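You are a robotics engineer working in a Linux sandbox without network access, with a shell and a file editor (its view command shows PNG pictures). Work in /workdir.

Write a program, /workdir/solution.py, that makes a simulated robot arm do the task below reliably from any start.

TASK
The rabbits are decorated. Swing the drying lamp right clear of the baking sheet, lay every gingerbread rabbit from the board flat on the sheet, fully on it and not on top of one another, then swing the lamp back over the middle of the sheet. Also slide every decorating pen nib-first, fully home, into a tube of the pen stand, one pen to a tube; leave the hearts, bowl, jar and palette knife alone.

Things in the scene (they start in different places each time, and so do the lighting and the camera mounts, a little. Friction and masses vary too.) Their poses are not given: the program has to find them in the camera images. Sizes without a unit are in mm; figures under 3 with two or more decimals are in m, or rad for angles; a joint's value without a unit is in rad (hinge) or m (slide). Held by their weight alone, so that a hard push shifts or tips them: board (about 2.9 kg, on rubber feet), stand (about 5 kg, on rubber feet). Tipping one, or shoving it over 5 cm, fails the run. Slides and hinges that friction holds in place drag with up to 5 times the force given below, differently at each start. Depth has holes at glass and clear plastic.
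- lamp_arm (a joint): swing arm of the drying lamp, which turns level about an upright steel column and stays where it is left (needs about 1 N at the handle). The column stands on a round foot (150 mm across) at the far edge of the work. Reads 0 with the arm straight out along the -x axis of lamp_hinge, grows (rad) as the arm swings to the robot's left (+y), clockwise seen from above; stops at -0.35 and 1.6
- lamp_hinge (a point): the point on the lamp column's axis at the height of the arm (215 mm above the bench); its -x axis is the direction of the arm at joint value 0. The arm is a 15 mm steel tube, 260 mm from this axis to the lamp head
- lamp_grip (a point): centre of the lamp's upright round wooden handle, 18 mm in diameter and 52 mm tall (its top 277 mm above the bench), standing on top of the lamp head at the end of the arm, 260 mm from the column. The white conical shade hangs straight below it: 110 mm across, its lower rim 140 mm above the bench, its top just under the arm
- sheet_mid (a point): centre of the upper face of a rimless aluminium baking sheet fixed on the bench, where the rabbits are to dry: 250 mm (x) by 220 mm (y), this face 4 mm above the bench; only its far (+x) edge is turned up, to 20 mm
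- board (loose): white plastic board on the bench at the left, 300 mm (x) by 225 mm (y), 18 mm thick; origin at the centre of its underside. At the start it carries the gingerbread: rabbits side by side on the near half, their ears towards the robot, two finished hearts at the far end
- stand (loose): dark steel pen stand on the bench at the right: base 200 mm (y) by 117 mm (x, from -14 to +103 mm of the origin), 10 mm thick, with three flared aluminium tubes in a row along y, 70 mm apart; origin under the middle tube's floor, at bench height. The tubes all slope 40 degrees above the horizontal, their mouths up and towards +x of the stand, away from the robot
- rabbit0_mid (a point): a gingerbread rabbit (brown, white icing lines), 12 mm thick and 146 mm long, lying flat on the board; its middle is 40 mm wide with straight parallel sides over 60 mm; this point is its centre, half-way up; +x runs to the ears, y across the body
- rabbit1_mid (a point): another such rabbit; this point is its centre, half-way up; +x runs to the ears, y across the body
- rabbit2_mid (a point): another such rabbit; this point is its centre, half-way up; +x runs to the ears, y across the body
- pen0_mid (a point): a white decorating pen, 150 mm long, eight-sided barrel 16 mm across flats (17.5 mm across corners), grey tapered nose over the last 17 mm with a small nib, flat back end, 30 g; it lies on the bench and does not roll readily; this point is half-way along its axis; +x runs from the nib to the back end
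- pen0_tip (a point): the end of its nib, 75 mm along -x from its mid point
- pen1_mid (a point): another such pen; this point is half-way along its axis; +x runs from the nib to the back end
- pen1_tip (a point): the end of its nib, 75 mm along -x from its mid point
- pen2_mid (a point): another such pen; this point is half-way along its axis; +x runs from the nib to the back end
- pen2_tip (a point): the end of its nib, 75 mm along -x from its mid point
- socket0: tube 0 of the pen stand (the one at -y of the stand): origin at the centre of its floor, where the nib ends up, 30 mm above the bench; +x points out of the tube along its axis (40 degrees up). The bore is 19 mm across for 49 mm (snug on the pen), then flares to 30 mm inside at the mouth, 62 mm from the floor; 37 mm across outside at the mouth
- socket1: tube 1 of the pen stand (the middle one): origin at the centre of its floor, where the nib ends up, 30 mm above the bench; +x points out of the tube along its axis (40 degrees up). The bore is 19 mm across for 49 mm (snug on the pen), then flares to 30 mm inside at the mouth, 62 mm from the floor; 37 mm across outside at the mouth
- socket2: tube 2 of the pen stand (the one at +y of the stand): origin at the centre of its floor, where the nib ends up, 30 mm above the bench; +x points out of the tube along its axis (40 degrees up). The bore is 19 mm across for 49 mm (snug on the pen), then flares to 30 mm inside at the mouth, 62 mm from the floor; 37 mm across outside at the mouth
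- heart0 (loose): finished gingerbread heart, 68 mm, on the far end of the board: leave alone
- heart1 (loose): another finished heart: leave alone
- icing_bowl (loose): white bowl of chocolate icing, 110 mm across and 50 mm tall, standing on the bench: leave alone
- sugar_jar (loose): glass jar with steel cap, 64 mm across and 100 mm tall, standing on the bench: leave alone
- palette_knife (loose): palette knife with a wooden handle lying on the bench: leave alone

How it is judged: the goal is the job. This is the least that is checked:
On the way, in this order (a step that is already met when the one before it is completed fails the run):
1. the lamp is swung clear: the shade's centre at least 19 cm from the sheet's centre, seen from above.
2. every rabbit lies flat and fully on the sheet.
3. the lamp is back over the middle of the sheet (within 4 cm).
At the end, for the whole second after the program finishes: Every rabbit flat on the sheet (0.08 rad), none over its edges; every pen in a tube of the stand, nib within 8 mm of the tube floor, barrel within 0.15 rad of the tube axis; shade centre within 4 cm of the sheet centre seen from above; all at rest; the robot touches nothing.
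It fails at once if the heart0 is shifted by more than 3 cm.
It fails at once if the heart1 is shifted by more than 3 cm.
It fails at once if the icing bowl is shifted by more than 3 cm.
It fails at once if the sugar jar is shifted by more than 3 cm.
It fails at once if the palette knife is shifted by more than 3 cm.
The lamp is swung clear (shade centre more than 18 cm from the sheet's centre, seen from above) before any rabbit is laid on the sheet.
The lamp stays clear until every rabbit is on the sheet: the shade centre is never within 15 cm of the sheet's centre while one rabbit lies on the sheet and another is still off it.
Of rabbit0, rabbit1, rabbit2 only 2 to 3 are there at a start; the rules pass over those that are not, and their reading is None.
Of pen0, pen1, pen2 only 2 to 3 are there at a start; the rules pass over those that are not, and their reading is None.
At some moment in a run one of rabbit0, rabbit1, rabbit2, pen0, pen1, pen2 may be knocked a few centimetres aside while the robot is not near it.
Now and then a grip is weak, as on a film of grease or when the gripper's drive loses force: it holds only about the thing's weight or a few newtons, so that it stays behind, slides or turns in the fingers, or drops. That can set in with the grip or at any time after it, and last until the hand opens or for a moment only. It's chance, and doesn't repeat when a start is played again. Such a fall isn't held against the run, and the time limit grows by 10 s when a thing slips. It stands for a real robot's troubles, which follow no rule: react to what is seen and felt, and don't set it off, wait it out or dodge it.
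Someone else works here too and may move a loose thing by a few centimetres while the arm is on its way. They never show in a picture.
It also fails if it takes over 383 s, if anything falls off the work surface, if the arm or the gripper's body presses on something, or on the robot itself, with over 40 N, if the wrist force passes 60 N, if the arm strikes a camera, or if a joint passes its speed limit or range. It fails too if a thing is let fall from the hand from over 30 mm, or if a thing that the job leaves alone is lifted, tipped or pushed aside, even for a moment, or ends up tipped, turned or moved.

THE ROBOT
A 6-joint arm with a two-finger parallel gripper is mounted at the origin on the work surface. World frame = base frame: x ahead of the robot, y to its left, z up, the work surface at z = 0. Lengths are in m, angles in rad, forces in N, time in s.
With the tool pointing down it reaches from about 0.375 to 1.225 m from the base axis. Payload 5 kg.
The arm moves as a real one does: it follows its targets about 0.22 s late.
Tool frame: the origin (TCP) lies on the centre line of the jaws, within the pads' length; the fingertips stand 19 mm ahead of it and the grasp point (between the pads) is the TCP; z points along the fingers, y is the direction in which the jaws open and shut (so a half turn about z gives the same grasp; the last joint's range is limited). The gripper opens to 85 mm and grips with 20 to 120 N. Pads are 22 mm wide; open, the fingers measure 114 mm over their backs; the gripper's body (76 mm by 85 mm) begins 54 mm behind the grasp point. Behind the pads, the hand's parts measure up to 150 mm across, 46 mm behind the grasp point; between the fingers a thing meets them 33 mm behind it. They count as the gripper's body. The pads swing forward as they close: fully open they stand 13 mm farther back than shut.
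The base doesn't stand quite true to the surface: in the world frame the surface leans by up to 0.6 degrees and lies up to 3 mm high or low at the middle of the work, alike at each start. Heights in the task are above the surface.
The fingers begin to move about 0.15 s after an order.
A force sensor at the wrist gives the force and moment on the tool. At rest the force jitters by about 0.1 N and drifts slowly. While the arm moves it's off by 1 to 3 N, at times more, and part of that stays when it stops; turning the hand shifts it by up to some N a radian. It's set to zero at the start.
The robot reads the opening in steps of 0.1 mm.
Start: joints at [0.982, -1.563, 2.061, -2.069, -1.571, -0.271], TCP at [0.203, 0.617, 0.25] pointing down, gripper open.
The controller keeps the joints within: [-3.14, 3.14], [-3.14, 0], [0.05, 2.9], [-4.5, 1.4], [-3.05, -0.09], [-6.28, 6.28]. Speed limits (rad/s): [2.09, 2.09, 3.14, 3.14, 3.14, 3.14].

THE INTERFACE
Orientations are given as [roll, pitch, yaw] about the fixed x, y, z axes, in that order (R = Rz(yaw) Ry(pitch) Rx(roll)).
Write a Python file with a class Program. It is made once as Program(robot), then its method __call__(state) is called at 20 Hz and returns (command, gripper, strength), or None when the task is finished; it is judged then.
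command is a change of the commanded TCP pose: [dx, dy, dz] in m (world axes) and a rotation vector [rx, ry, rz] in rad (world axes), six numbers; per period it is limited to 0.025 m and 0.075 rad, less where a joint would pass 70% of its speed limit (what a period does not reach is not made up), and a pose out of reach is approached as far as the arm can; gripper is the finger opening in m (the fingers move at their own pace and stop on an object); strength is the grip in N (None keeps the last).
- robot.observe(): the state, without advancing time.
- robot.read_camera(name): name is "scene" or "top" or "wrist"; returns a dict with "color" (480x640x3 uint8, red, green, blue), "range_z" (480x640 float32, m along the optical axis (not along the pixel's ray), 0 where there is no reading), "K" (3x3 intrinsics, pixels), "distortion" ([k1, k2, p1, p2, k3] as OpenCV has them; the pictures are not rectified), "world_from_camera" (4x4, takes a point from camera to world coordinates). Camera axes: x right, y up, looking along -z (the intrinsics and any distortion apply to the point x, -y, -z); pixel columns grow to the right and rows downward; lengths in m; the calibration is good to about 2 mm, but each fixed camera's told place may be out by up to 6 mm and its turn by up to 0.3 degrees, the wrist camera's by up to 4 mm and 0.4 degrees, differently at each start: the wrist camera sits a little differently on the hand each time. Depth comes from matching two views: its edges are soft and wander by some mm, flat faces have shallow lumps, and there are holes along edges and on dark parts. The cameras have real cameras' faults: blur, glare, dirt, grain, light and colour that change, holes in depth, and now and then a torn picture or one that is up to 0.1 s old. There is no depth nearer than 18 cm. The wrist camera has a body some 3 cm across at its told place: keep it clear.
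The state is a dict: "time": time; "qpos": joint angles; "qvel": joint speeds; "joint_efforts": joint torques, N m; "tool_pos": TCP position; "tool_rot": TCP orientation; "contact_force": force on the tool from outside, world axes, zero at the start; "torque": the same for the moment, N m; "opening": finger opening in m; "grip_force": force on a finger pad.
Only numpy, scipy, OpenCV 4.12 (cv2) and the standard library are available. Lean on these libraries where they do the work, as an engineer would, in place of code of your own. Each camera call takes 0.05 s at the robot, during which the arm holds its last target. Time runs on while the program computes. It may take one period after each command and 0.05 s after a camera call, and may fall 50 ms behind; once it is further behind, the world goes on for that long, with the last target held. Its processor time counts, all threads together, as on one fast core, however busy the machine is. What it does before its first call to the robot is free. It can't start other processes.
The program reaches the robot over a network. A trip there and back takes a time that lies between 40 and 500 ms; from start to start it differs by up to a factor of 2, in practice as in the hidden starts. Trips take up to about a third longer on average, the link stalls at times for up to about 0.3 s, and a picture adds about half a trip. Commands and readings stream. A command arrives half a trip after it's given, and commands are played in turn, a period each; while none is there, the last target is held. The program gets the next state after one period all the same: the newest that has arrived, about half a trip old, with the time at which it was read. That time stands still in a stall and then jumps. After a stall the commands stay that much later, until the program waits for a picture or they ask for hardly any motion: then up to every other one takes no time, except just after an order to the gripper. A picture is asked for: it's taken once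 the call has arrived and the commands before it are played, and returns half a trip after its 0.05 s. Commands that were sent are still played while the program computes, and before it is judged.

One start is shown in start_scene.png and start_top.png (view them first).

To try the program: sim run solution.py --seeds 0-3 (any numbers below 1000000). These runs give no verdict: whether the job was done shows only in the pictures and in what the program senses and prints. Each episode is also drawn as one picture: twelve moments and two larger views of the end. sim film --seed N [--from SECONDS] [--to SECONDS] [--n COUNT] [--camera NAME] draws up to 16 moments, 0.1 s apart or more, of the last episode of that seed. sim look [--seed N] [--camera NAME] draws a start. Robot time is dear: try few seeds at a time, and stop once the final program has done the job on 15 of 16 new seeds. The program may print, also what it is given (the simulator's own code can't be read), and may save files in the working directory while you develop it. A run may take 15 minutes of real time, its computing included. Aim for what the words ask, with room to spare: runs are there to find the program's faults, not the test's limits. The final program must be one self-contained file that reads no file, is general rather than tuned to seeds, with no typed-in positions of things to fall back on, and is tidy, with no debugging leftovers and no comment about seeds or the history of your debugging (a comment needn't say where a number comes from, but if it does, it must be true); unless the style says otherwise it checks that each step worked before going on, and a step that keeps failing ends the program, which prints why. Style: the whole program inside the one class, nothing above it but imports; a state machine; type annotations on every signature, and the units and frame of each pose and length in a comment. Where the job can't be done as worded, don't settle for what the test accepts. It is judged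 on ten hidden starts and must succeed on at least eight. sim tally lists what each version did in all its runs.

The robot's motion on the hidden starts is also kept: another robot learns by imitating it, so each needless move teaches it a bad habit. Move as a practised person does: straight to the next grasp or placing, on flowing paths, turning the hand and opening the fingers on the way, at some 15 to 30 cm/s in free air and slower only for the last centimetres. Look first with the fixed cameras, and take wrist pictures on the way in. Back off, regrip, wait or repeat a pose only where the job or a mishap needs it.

View /workdir/start_scene.png

View /workdir/start_top.png

```bash
cd /workdir; ls -la; sim --help; sim run --help; sim look --help; sim film --help; nproc; python3 -c "import numpy,scipy,cv2,sys;print(sys.version,numpy.__version__,scipy.__version__,cv2.__version__)"; python3 -c "import matplotlib"
```

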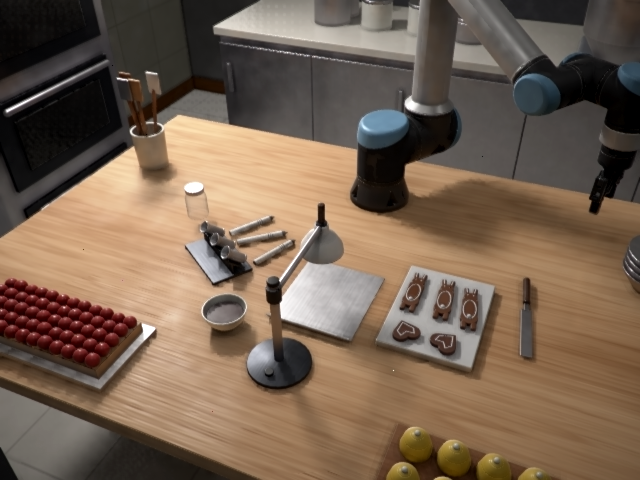

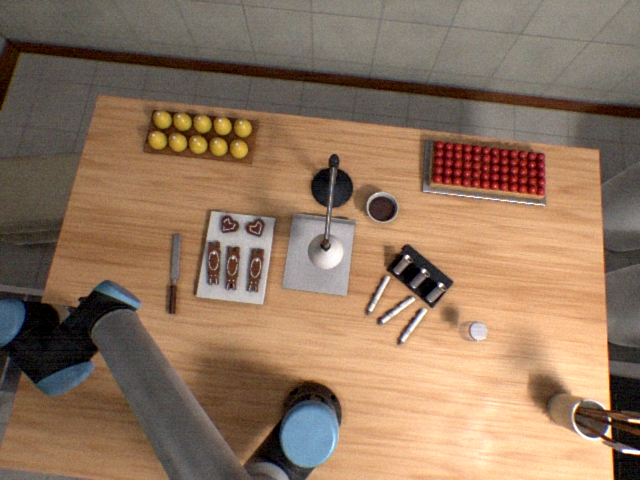

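```text
total 872
drwxr-xr-x  3 agent agent   4096 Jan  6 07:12 .
drwxr-xr-x 23 root  root    4096 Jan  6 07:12 ..
drwxr-xr-x  2 agent agent   4096 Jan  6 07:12 pics
-rw-r--r--  1 agent agent 370355 Jan  1  1970 start_scene.png
-rw-r--r--  1 agent agent 504181 Jan  1  1970 start_top.png
usage: sim [-h] {run,look,film,tally} ...

positional arguments:
  {run,look,film,tally}

options:
  -h, --help            show this help message and exit
usage: sim run [-h] [--seeds SEEDS] [--film] program

positional arguments:
  program

options:
  -h, --help     show this help message and exit
  --seeds SEEDS
  --film
usage: sim look [-h] [--seed SEED] [--camera CAMERA]

options:
  -h, --help       show this help message and exit
  --seed SEED
  --camera CAMERA
usage: sim film [-h] [--seed SEED] [--from START] [--to STOP] [--n N]
                [--camera CAMERA]

options:
  -h, --help       show this help message and exit
  --seed SEED
  --from START
  --to STOP
  --n N
  --camera CAMERA
4
3.13.15 (main, Aug  5 2026, 12:25:43) [GCC 15.3.0] 2.3.5 1.16.1 4.12.0
Traceback (most recent call last):
  File "<string>", line 1, in <module>
    import matplotlib
ModuleNotFoundError: No module named 'matplotlib'
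```

```bash
cd /workdir; mkdir -p dev data; cat > dev/cap.py <<'E'
import numpy as np, pickle, time, os, glob
class Program:
    def __init__(s, robot):
        s.r=robot
    def __call__(s, st):
        d={'state':st}
        for n in ['top','scene','wrist','top','scene']:
            d.setdefault(n,[]).append(s.r.read_camera(n))
            print(n, s.r.observe()['time'])
        k=len(glob.glob('/workdir/data/cap_*.pkl'))
        pickle.dump(d,open('/workdir/data/cap_%d.pkl'%k,'wb'))
        print(k)
        if k==0:
            print(st)
            for n in ['top','scene','wrist']:
                print(n,{a:b for a,b in d[n][0].items() if a not in('color','range_z')})
        return None
E
time sim run dev/cap.py --seeds 0; ls pics data; sim look --seed 1; sim tally
```

```text
seed 0: ran (2.86 s)
  peaks (forces smoothed over 0.04 s; joint_speed as a share of its limit): {'wrist_N': 0.03, 'joint_speed': 0.0}
  printed:
    top 0.225
    scene 0.525
    wrist 0.8417
    top 1.1583
    scene 1.475
    0
    {'time': 0.0, 'qpos': array([ 0.98198333, -1.56330904,  2.0612318 , -2.06879361, -1.57080002,
           -0.27104353]), 'qvel': array([ 1.22416597e-03, -6.00101276e-04, -2.28075147e-03, -5.04268320e-04,
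           -1.79847489e-03, -1.60001321e-05]), 'joint_efforts': array([-3.20732793e-01, -4.21146324e+01, -4.14756393e+01, -4.13199568e+00,
           -2.09564280e-02,  6.97842379e-03]), 'tool_pos': array([0.20312053, 0.61744689, 0.25033127]), 'tool_rot': array([ 3.14156915e+00, -7.08131489e-05,  1.25302687e+00]), 'contact_force': array([0., 0., 0.]), 'torque': array([-7.63415985e-05, -1.07415068e-03,  6.49764917e-04]), 'grip_force': 0.0, 'opening': 0.085384}
    top {'K': array([[392.41,   0.  , 322.59],
           [  0.  , 391.91, 239.52],
           [  0.  ,   0.  ,   1.  ]]), 'distortion': array([-5.412e-02,  6.110e-02, -9.800e-04, -9.000e-05, -2.060e-02]), 'world_from_camera': array([[ 2.19659067e-02,  9.79051723e-01, -2.02423376e-01,
             2.71495581e-01],
           [-9.99758465e-01,  2.13661077e-02, -5.14800512e-03,
             5.20719723e-03],
           [-7.15163613e-04,  2.02487565e-01,  9.79284573e-01,
             1.33304436e+00],
           [ 0.00000000e+00,  0.00000000e+00,  0.00000000e+00,
             1.00000000e+00]])}
    scene {'K': array([[601.4,   0. , 327.4],
           [  0. , 601.4, 242.9],
           [  0. ,   0. ,   1. ]]), 'distortion': array([0.0317, 0.    , 0.    , 0.    , 0.    ]), 'world_from_camera': array([[-0.40502997, -0.5510046 ,  0.72961952,  1.58991626],
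           [ 0.91419309, -0.25645766,  0.31381595,  0.47527292],
           [ 0.01420248,  0.794118  ,  0.60759764,  1.05588917],
           [ 0.        ,  0.        ,  0.        ,  1.        ]])}
    wrist {'K': array([[463.71,   0.  , 320.42],
           [  0.  , 463.77, 239.98],
           [  0.  ,   0.  ,   1.  ]]), 'distortion': array([ 6.880e-03, -5.563e-02, -2.800e-04,  6.000e-05,  3.767e-02]), 'world_from_camera': array([[ 9.50057426e-01,  2.95814747e-01,  9.94209383e-02,
             2.50115790e-01],
           [-3.12074971e-01,  9.00878039e-01,  3.01708421e-01,
             6.87625486e-01],
           [-3.16339635e-04, -3.17667113e-01,  9.48202249e-01,
             3.74138162e-01],
           [ 0.00000000e+00,  0.00000000e+00,  0.00000000e+00,
             1.00000000e+00]])}
1 run
data:
cap_0.pkl

pics:
picture: /workdir/pics/look_1.png
version 1, dev/cap.py: 1 runs, on seeds 0; peak wrist force 0 N, highest fall 0 mm, largest shift of a thing to be left alone 0 mm
The program as it stands hasn't run.

real	0m8.872s
user	0m0.026s
sys	0m0.010s
```

```bash
cd /workdir; for s in 1 2 3 4 5 6 7 8 9; do sim run dev/cap.py --seeds $s | grep -A3 printed | tr '\n' ' '; echo; done; ls data
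cat > dev/v.py <<'E'
import pickle,cv2,numpy as np
ims=[];ims2=[]
for k in range(10):
    d=pickle.load(open(f'data/cap_{k}.pkl','rb'))
    ims.append(d['top'][0]['color'][100:400,130:550,::-1]); ims2.append(d['scene'][0]['color'][140:440,140:560,::-1])
    print(d['top'][0]['world_from_camera'][:3,3],d['scene'][0]['world_from_camera'][:3,3])
for n,i in (('top',ims),('scene',ims2)):
    i+= [i[0]*0]*2
    cv2.imwrite(f'pics/all_{n}.png',np.vstack([np.hstack(i[j*4:j*4+4]) for j in range(3)]))
E
python3 dev/v.py
```

View /workdir/pics/all_top.png

View /workdir/pics/all_scene.png

```text
  printed:     top 0.2917     scene 0.6667     wrist 1.0833 
  printed:     top 0.1917     scene 0.4667     wrist 0.7333 
  printed:     top 0.2167     scene 0.55     wrist 0.8583 
  printed:     top 0.3083     scene 0.7417     wrist 1.1667 
  printed:     top 0.25     scene 0.5667     wrist 0.9167 
  printed:     top 0.25     scene 0.5917     wrist 0.95 
  printed:     top 0.25     scene 0.6     wrist 0.9417 
  printed:     top 0.275     scene 0.6167     wrist 0.9917 
  printed:     top 0.2417     scene 0.575     wrist 0.925 
cap_0.pkl
cap_1.pkl
cap_2.pkl
cap_3.pkl
cap_4.pkl
cap_5.pkl
cap_6.pkl
cap_7.pkl
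cap_8.pkl
cap_9.pkl
[0.27149558 0.0052072  1.33304436] [1.58991626 0.47527292 1.05588917]
[0.2707354  0.02595812 1.31502264] [1.57407064 0.49601877 1.05651831]
[ 0.26856225 -0.00270551  1.31616429] [1.56240204 0.50153306 1.0507063 ]
[ 0.29768483 -0.00635677  1.34886709] [1.57941342 0.50132037 1.05127397]
[ 0.28758187 -0.00331556  1.33857545] [1.60287459 0.49199392 1.04536744]
[0.27478299 0.00488046 1.346379  ] [1.60206688 0.49647509 1.05247479]
[0.26637303 0.00991784 1.31317313] [1.59200497 0.50321242 1.06095315]
[0.25565404 0.00512706 1.32351075] [1.56491375 0.48182611 1.03127939]
[0.27093431 0.01932531 1.34934905] [1.58927682 0.51431926 1.05003693]
[2.85585548e-01 9.13716967e-05 1.33172826e+00] [1.56115231 0.49531137 1.05945708]
```

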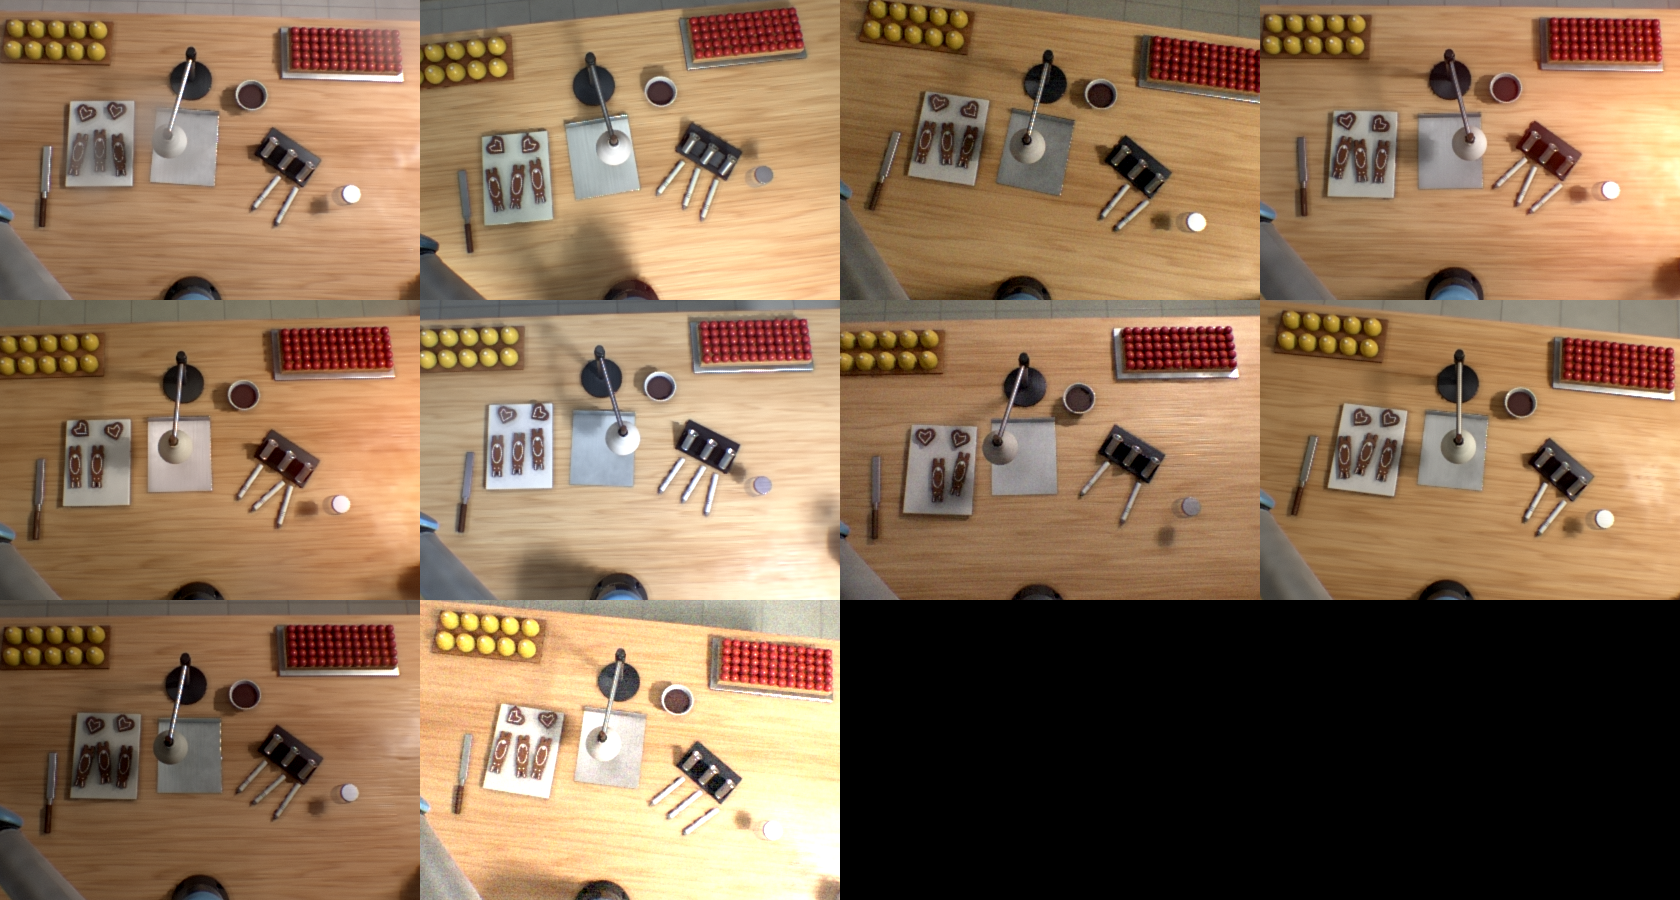

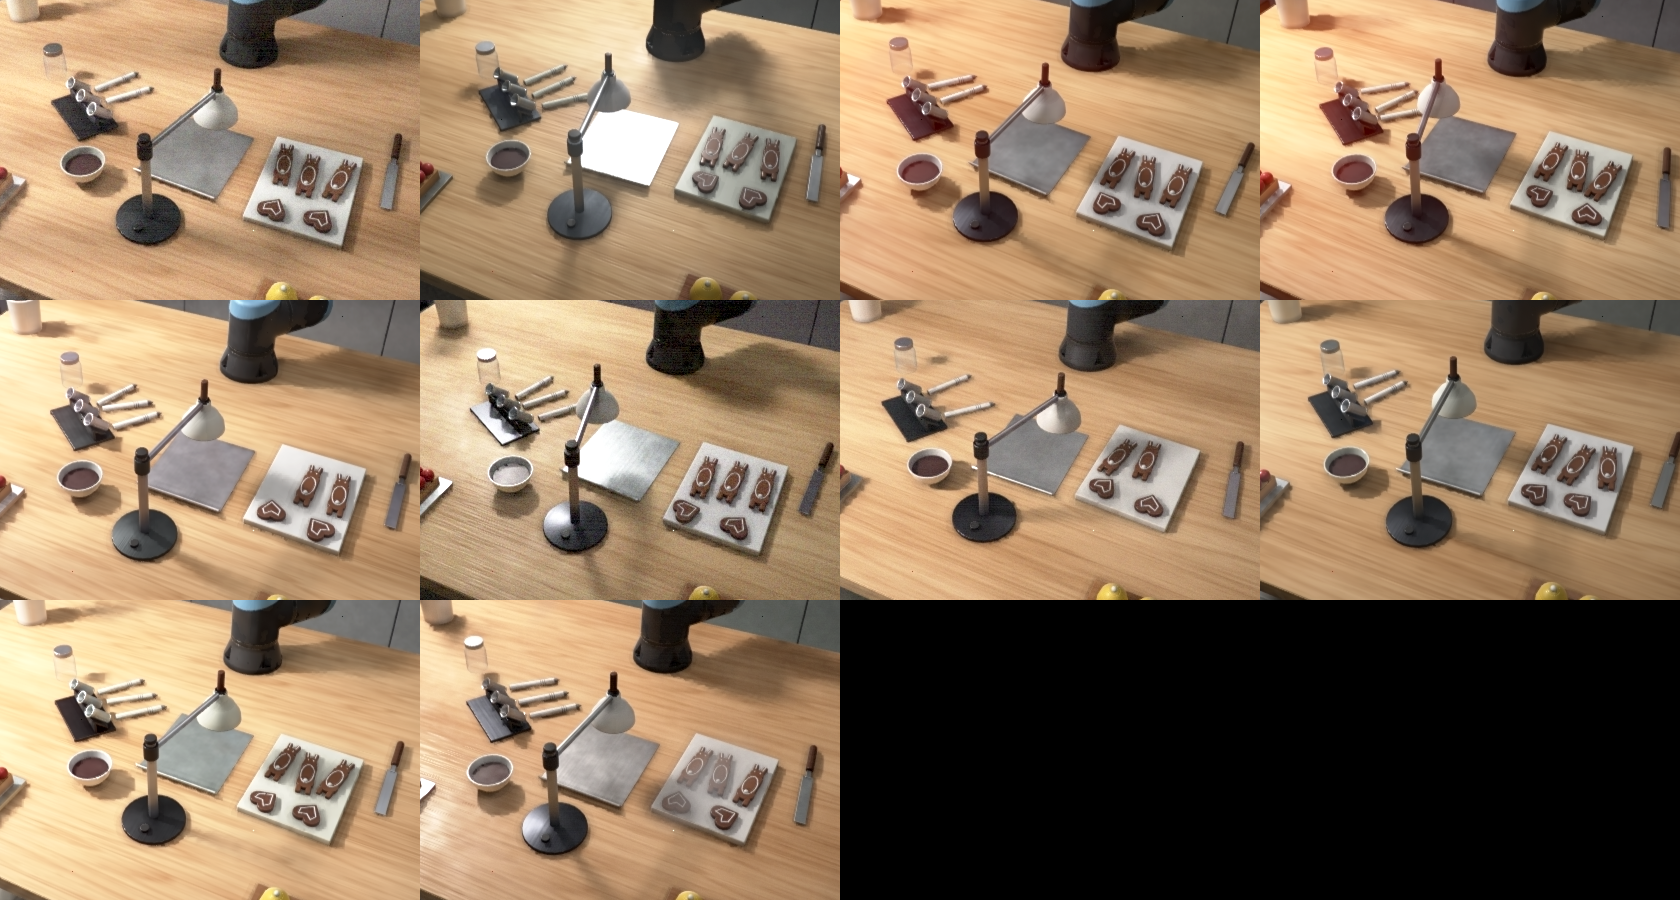

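```bash
cd /workdir; cat > dev/u.py <<'E'
import pickle,cv2,numpy as np
def cloud(f):
    u,v=np.meshgrid(np.arange(640.),np.arange(480.))
    n=cv2.undistortPoints(np.stack([u,v],-1).reshape(-1,1,2),f['K'],f['distortion']).reshape(480,640,2)
    z=f['range_z'].astype(float)
    P=np.stack([n[...,0]*z,-n[...,1]*z,-z],-1)
    T=f['world_from_camera']
    W=P@T[:3,:3].T+T[:3,3]; W[z==0]=np.nan
    return W
def proj(f,P):
    T=f['world_from_camera']; c=(P-T[:3,3])@T[:3,:3]
    c=c*[1,-1,-1]
    return cv2.projectPoints(c.reshape(-1,1,3),np.zeros(3),np.zeros(3),f['K'],f['distortion'])[0].reshape(P.shape[:-1]+(2,))
def ortho(f,img,z,x0=.35,x1=1.1,y0=-.6,y1=.55,r=.0015):
    X,Y=np.meshgrid(np.arange(x1,x0,-r),np.arange(y1,y0,-r),indexing='ij')
    uv=proj(f,np.stack([X,Y,X*0+z],-1)).astype(np.float32)
    return cv2.remap(img,uv[...,0],uv[...,1],cv2.INTER_LINEAR)
def plane(W):
    P=W.reshape(-1,3);P=P[np.isfinite(P[:,2])];P=P[(abs(P[:,2])<.04)&(P[:,0]>.3)&(P[:,0]<1.1)&(abs(P[:,1])<.7)]
    A=np.c_[P[:,:2],np.ones(len(P))];m=np.ones(len(P),bool)
    for t in(.02,.01,.006,.004,.004):
        c=np.linalg.lstsq(A[m],P[m,2],rcond=None)[0];m=abs(A@c-P[:,2])<t
    return c,np.std((A@c-P[:,2])[m])
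def cm(h,a=-.01,b=.05):
    i=cv2.applyColorMap(np.clip((np.nan_to_num(h)-a)/(b-a)*255,0,255).astype(np.uint8),cv2.COLORMAP_TURBO);i[np.isnan(h)]=0;return i
E
cat > dev/v.py <<'E'
from u import *
rows=[]
for k in range(10):
    d=pickle.load(open(f'data/cap_{k}.pkl','rb'))
    for n in('top','scene','wrist'):
        f=d[n][0];W=cloud(f);c,s=plane(W) if n!='wrist' else (np.zeros(3),0)
        print(k,n,c.round(4),round(c@[.7,0,1],4),round(s,4))
        if k==1 and n!='wrist':
            h=W[...,2]-W[...,0]*c[0]-W[...,1]*c[1]-c[2]
            rows.append(np.hstack([ortho(f,f['color'][...,::-1].copy(),.01),ortho(f,cm(h),.01)]))
cv2.imwrite('pics/a.png',np.vstack(rows))
d=pickle.load(open(f'data/cap_1.pkl','rb'));f=d['wrist'][0];W=cloud(f)
cv2.imwrite('pics/b.png',np.hstack([f['color'][...,::-1],cm(W[...,2],-.01,.01)]))
E
python3 dev/v.py
```

View /workdir/pics/a.png

View /workdir/pics/b.png

```text
0 top [-0.0101  0.0038  0.0111] 0.0041 0.0021
0 scene [-0.0108  0.0076  0.0102] 0.0026 0.0021
0 wrist [0. 0. 0.] 0.0 0
1 top [-0.0086  0.0088  0.0016] -0.0044 0.0021
1 scene [-0.008   0.0055 -0.0035] -0.009 0.0021
1 wrist [0. 0. 0.] 0.0 0
2 top [-0.0074  0.0063  0.0085] 0.0033 0.0021
2 scene [-0.011   0.0075  0.0053] -0.0024 0.0021
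2 wrist [0. 0. 0.] 0.0 0
3 top [-0.0092  0.      0.0072] 0.0007 0.0021
3 scene [-0.0086  0.0019  0.0036] -0.0024 0.0021
3 wrist [0. 0. 0.] 0.0 0
4 top [-0.0087  0.006  -0.0031] -0.0091 0.0021
4 scene [-0.014   0.003   0.0153] 0.0054 0.0021
4 wrist [0. 0. 0.] 0.0 0
5 top [-0.0068  0.0046 -0.0063] -0.0111 0.0021
5 scene [-0.0098  0.0011  0.0109] 0.0041 0.0021
5 wrist [0. 0. 0.] 0.0 0
6 top [-0.0054  0.0016 -0.0005] -0.0042 0.0021
6 scene [-0.0068  0.005   0.0051] 0.0004 0.0021
6 wrist [0. 0. 0.] 0.0 0
7 top [-0.0035  0.0035 -0.0044] -0.0069 0.0021
7 scene [-0.0124  0.0046  0.0088] 0.0001 0.0021
7 wrist [0. 0. 0.] 0.0 0
8 top [-0.0083  0.003   0.0062] 0.0004 0.0021
8 scene [-0.0034 -0.0003 -0.0023] -0.0046 0.0021
8 wrist [0. 0. 0.] 0.0 0
9 top [-0.0066  0.0036  0.0065] 0.0019 0.0021
9 scene [-0.0083  0.007  -0.0007] -0.0065 0.0021
9 wrist [0. 0. 0.] 0.0 0
```

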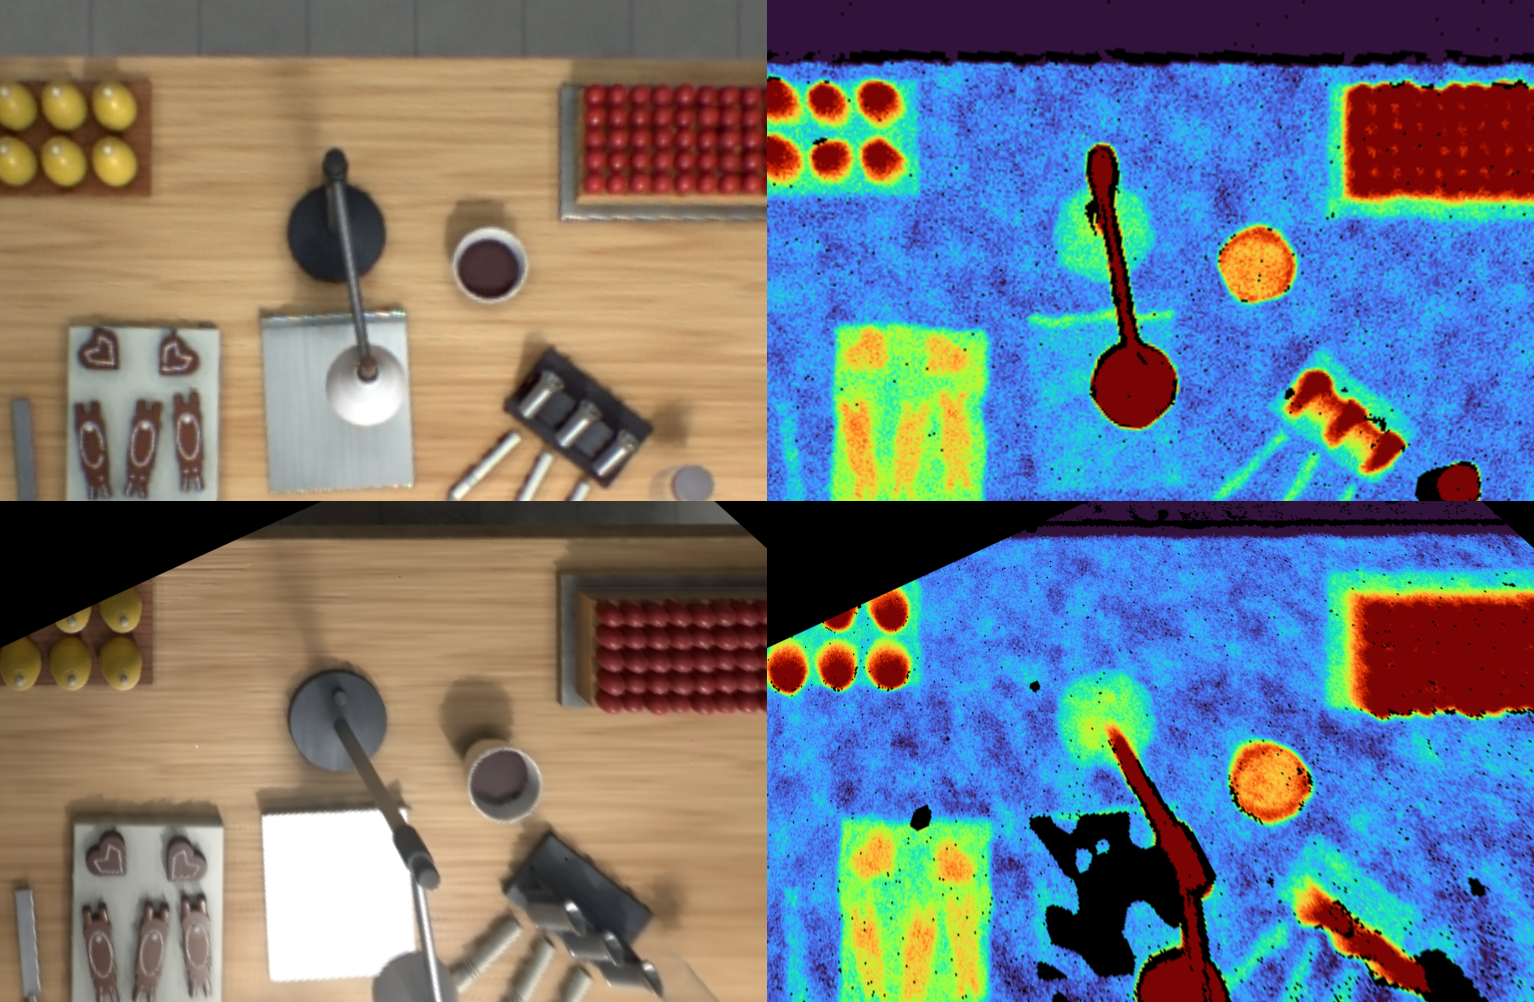

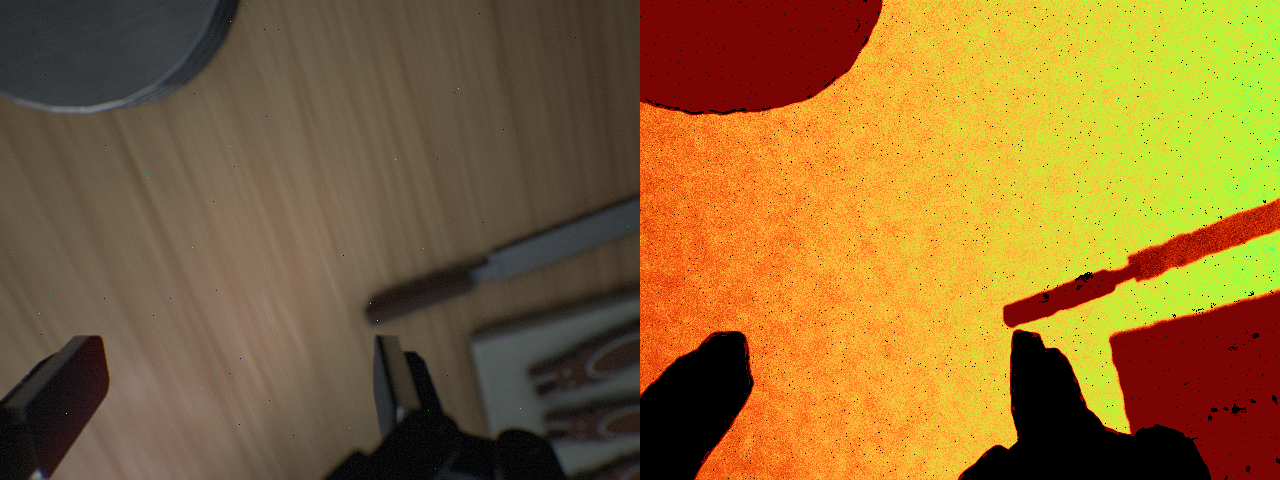

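```bash
cd /workdir; cat > dev/v.py <<'E'
from u import *
from scipy.spatial.transform import Rotation as Ro
rows=[]
for k in range(10):
    d=pickle.load(open(f'data/cap_{k}.pkl','rb'));f=d['wrist'][0];s=d['state']
    R=Ro.from_euler('xyz',s['tool_rot']).as_matrix();T=f['world_from_camera']
    W=cloud(f);P=W.reshape(-1,3);P=P[np.isfinite(P[:,2])];P=P[abs(P[:,2])<.02]
    A=np.c_[P[:,:2]-[.25,.6],np.ones(len(P))];m=np.ones(len(P),bool)
    for t in(.01,.006,.003,.002,.002):
        c=np.linalg.lstsq(A[m],P[m,2],rcond=None)[0];m=abs(A@c-P[:,2])<t
    print(k,(R.T@(T[:3,3]-s['tool_pos'])*1000).round(1),Ro.from_matrix(R.T@T[:3,:3]).as_euler('xyz',True).round(2),f['K'][[0,0,1],[0,2,2]],c.round(4),s['opening'])
    im=(255*(f['color'][...,::-1]/255)**.6).astype(np.uint8)
    cs,_=cv2.findContours((f['range_z']==0).astype(np.uint8),0,1)
    cv2.drawContours(im,[c for c in cs if len(c)>100],-1,(0,255,0),1)
    pts=np.array([[a,b,.006] for a in(-.011,.011) for b in(-.0427,.0427)])
    for u in proj(f,pts@R.T+s['tool_pos']): cv2.circle(im,tuple(u.round().astype(int)),1,(0,0,255),-1)
    rows.append(cv2.resize(np.hstack([im[300:440,20:160],im[300:440,330:470]]),None,fx=2,fy=2,interpolation=cv2.INTER_CUBIC))
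rows+=[rows[0]*0]*2
cv2.imwrite('pics/a.png',np.vstack([np.hstack(rows[j*3:j*3+3]) for j in range(4)]))
E
python3 dev/v.py
```

View /workdir/pics/a.png

```text
0 [  81.4   22.7 -123.8] [ 1.6147e+02 -2.0000e-02  8.9980e+01] [463.71 320.42 239.98] [-0.0136  0.0043  0.0044] 0.085384
1 [  81.3   22.7 -123.8] [ 1.6147e+02 -2.0000e-02  8.9980e+01] [463.71 320.42 239.98] [-0.0099  0.0025  0.0028] 0.085384
2 [  81.3   22.7 -123.8] [ 1.6147e+02 -2.0000e-02  8.9980e+01] [463.71 320.42 239.98] [-0.0044  0.0028  0.0014] 0.085384
3 [  81.3   22.7 -123.8] [ 1.6147e+02 -2.0000e-02  8.9980e+01] [463.71 320.42 239.98] [-0.0111  0.0029  0.0045] 0.085384
4 [  81.3   22.7 -123.8] [ 1.6147e+02 -2.0000e-02  8.9980e+01] [463.71 320.42 239.98] [-0.0097  0.0021 -0.0025] 0.085384
5 [  81.3   22.7 -123.8] [ 1.6147e+02 -2.0000e-02  8.9980e+01] [463.71 320.42 239.98] [-0.0069  0.0036  0.0001] 0.085384
6 [  81.3   22.7 -123.8] [ 1.6147e+02 -2.0000e-02  8.9970e+01] [463.71 320.42 239.98] [-0.0105  0.0024  0.0058] 0.085384
7 [  81.3   22.7 -123.8] [ 1.6147e+02 -2.0000e-02  8.9980e+01] [463.71 320.42 239.98] [-0.0079 -0.0005  0.0035] 0.085384
8 [  81.3   22.7 -123.8] [ 1.6147e+02 -2.0000e-02  8.9970e+01] [463.71 320.42 239.98] [-0.0046  0.0015  0.0035] 0.085384
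9 [  81.4   22.7 -123.8] [ 1.6148e+02 -2.0000e-02  8.9980e+01] [463.71 320.42 239.98] [-0.0053  0.0074  0.0035] 0.085384
```

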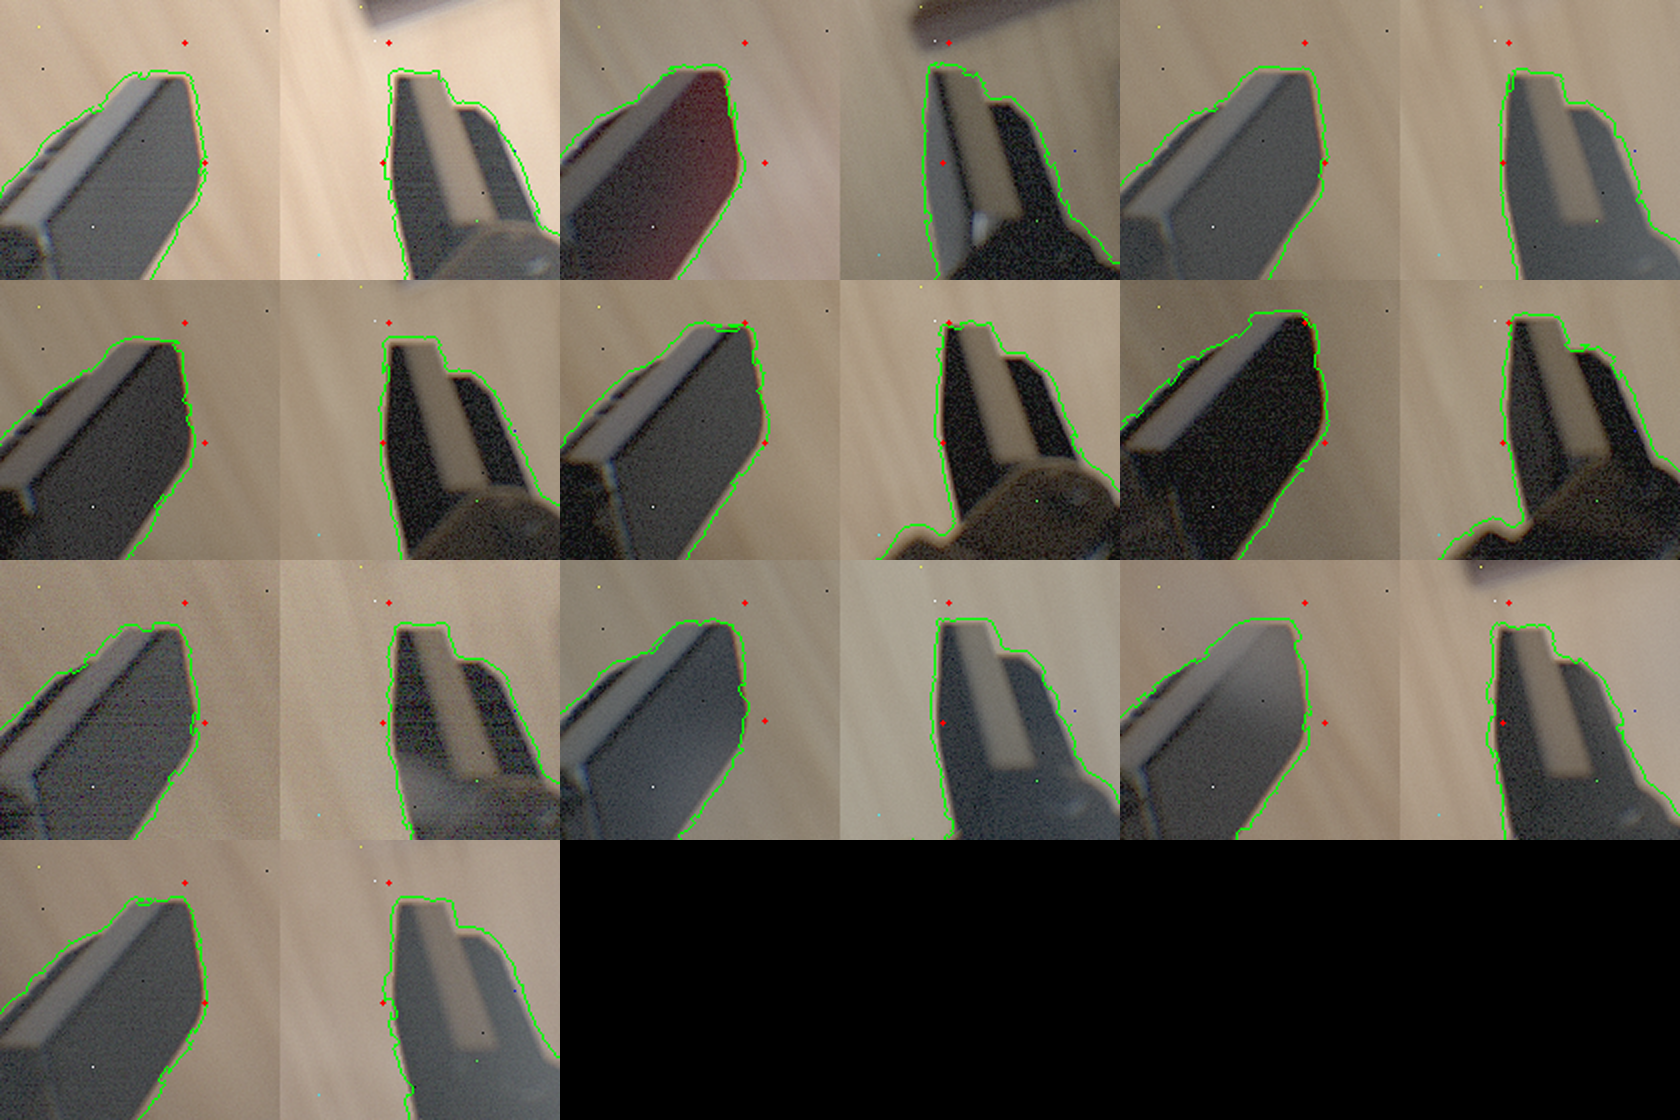

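```bash
cd /workdir; cat > dev/ex.py <<'E'
import numpy as np, pickle
from scipy.spatial.transform import Rotation as Ro
def rot(p): return Ro.from_euler('z',p[3])*Ro.from_euler('y',p[4])*Ro.from_euler('x',np.pi)
class Program:
    def __init__(s, robot):
        s.r=robot; s.g=s.main(); s.log=[]; s.pics=[]; s.o=.085; s.f=20
    def __call__(s, st):
        s.st=st
        try: c=next(s.g)
        except StopIteration:
            pickle.dump((s.log,s.pics),open('/workdir/data/ex.pkl','wb')); return None
        s.log.append((st,s.p.copy(),s.o))
        return c,s.o,s.f
    def step(s,p):
        c=np.r_[p[:3]-s.p[:3],(rot(p)*rot(s.p).inv()).as_rotvec()]; s.p=np.array(p); return c
    def go(s,*p,v=.25):
        a=s.p.copy();p=np.array(p);n=int(max(np.linalg.norm(p[:3]-a[:3])/v,np.linalg.norm(p[3:]-a[3:])/1.1)*1.5*20)+4
        for i in range(1,n+1):
            t=i/n; yield s.step(a+(p-a)*(3*t*t-2*t**3))
    def wait(s,n):
        for i in range(n): yield np.zeros(6)
    def pic(s,n,c='wrist'):
        f=s.r.read_camera(c); s.pics.append((n,f,s.r.observe(),s.p.copy()))
    def two(s,n):
        s.pic(n+'_a'); yield from s.wait(6); s.pic(n)
    def main(s):
        s.p=np.r_[s.st['tool_pos'],s.st['tool_rot'][2],0]
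        s.pic('start')
        yield from s.go(.45,.25,.35,2.6,0)
        yield from s.go(.50,0,.35,3.3,0); yield from s.two('lamp')
        yield from s.go(.44,.2,.35,3.14,0)
        s.o=.055
        yield from s.go(.43,.335,.15,3.14,0); yield from s.two('rab')
        yield from s.go(.43,.335,.12,3.14,0); yield from s.two('rab2')
        yield from s.go(.43,.335,.35,3.14,0)
        yield from s.go(.40,-.2,.35,2.5,0)
        s.o=.04
        yield from s.go(.37,-.25,.16,2.5,0); yield from s.two('pen')
        yield from s.go(.37,-.25,.12,2.5,0); yield from s.two('pen2')
        yield from s.go(.44,-.295,.17,2.5,.25); yield from s.two('st')
        yield from s.go(.50,-.335,.17,2.5,.5); yield from s.two('st2')
        yield from s.go(.58,-.39,.16,2.5,.7); yield from s.two('st3')
        yield from s.go(.40,-.3,.2,2.5,0)
        s.o=.0
        yield from s.go(.2,-.38,.1,2.5,0); yield from s.two('shut')
        for o in(.0,.04,.085):
            s.o=o
            yield from s.go(.2,-.38,.032,2.5,0); yield from s.wait(12)
            f0=s.st['contact_force'].copy()
            while s.st['contact_force'][2]-f0[2]<5 and s.p[2]>0: yield s.step(s.p-[0,0,.0002,0,0])
            yield from s.wait(14)
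            print(o,s.p,s.st['tool_pos'],s.st['contact_force']-f0,s.st['opening'])
            yield from s.go(.2,-.38,.032,2.5,0)
E
sim run dev/ex.py --seeds 1
cat > dev/v.py <<'E'
from u import *
log,pics=pickle.load(open('data/ex.pkl','rb'))
rows=[]
for n,f,s,p in pics:
    print(n,round(s['time'],2),(s['tool_pos']-p[:3]).round(4),f['world_from_camera'][:3,3].round(4))
    if n.endswith('_a') or n=='start':continue
    W=cloud(f)
    rows.append(np.hstack([f['color'][...,::-1],cm(W[...,2],-.01,.29 if n=='lamp' else .04 if n[0]=='r' else .09)]))
cv2.imwrite('pics/a.png',np.vstack(rows[:3]));cv2.imwrite('pics/b.png',np.vstack(rows[3:6]));cv2.imwrite('pics/c.png',np.vstack(rows[6:]))
E
python3 dev/v.py
```

View /workdir/pics/a.png

View /workdir/pics/b.png

View /workdir/pics/c.png

```text
seed 1: stopped at 35.59 s: the force at the wrist passed 60 N (35.59 s)
  peaks (forces smoothed over 0.04 s; joint_speed as a share of its limit): {'wrist_N': 62.28, 'joint_speed': 0.39}
seed 1 drawn, picture: /workdir/pics/film_11_1.png
1 run
Traceback (most recent call last):
  File "/workdir/dev/v.py", line 2, in <module>
    log,pics=pickle.load(open('data/ex.pkl','rb'))
                         ~~~~^^^^^^^^^^^^^^^^^^^^
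FileNotFoundError: [Errno 2] No such file or directory: 'data/ex.pkl'
```

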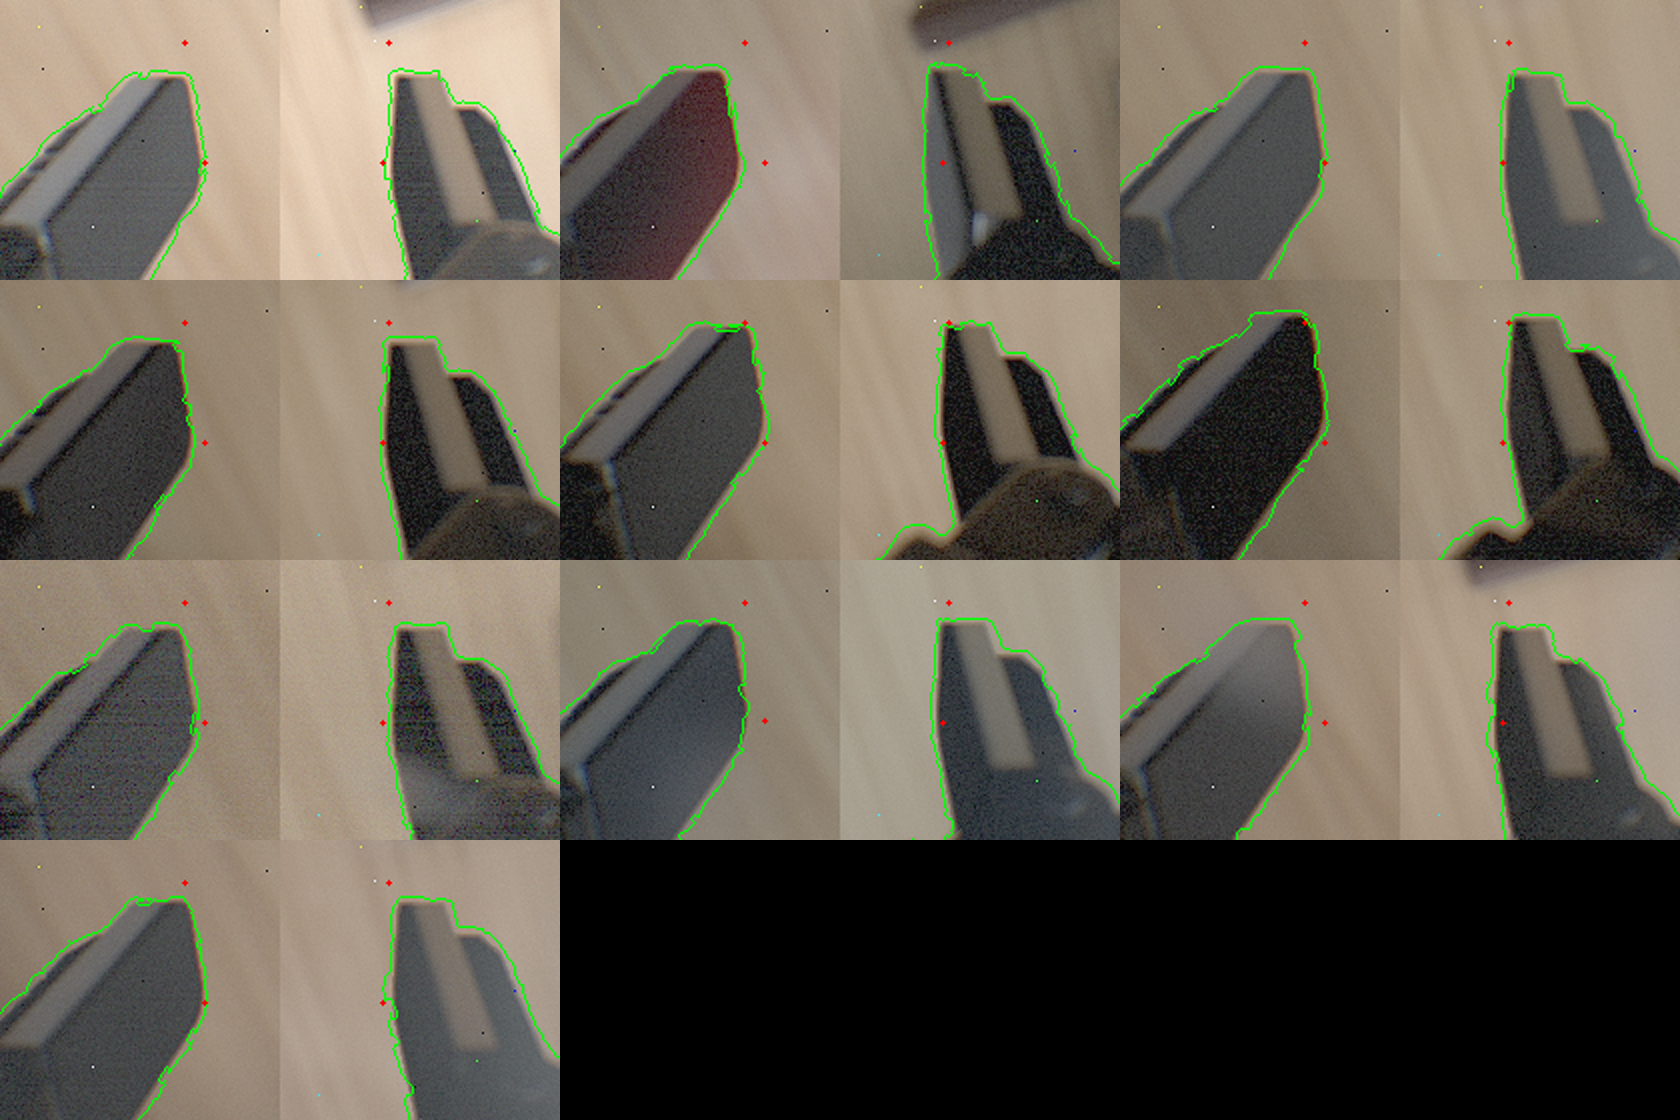

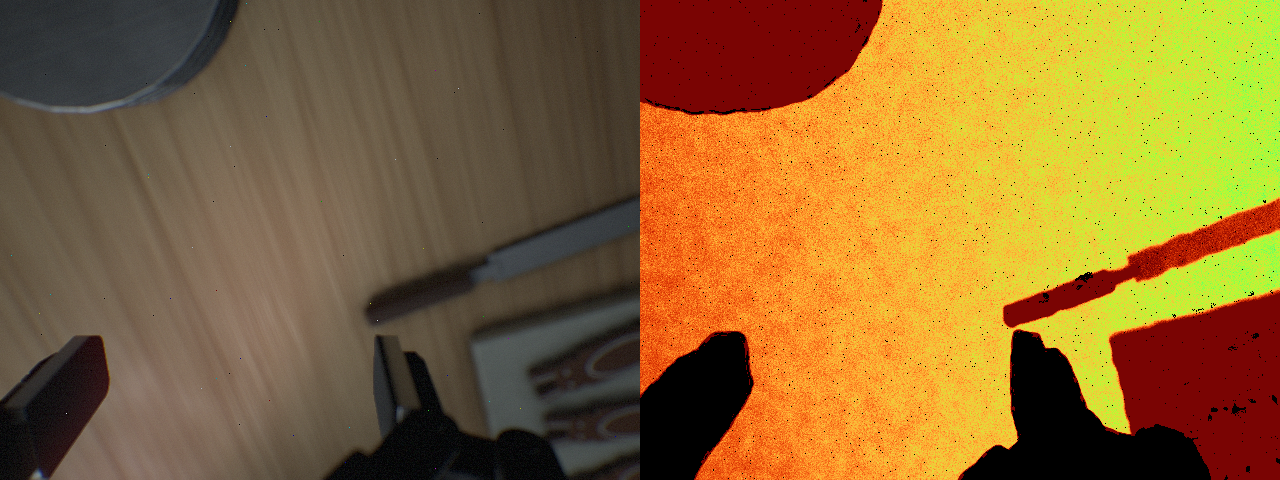

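```text
The path /workdir/pics/c.png does not exist. Please provide a valid path.
```

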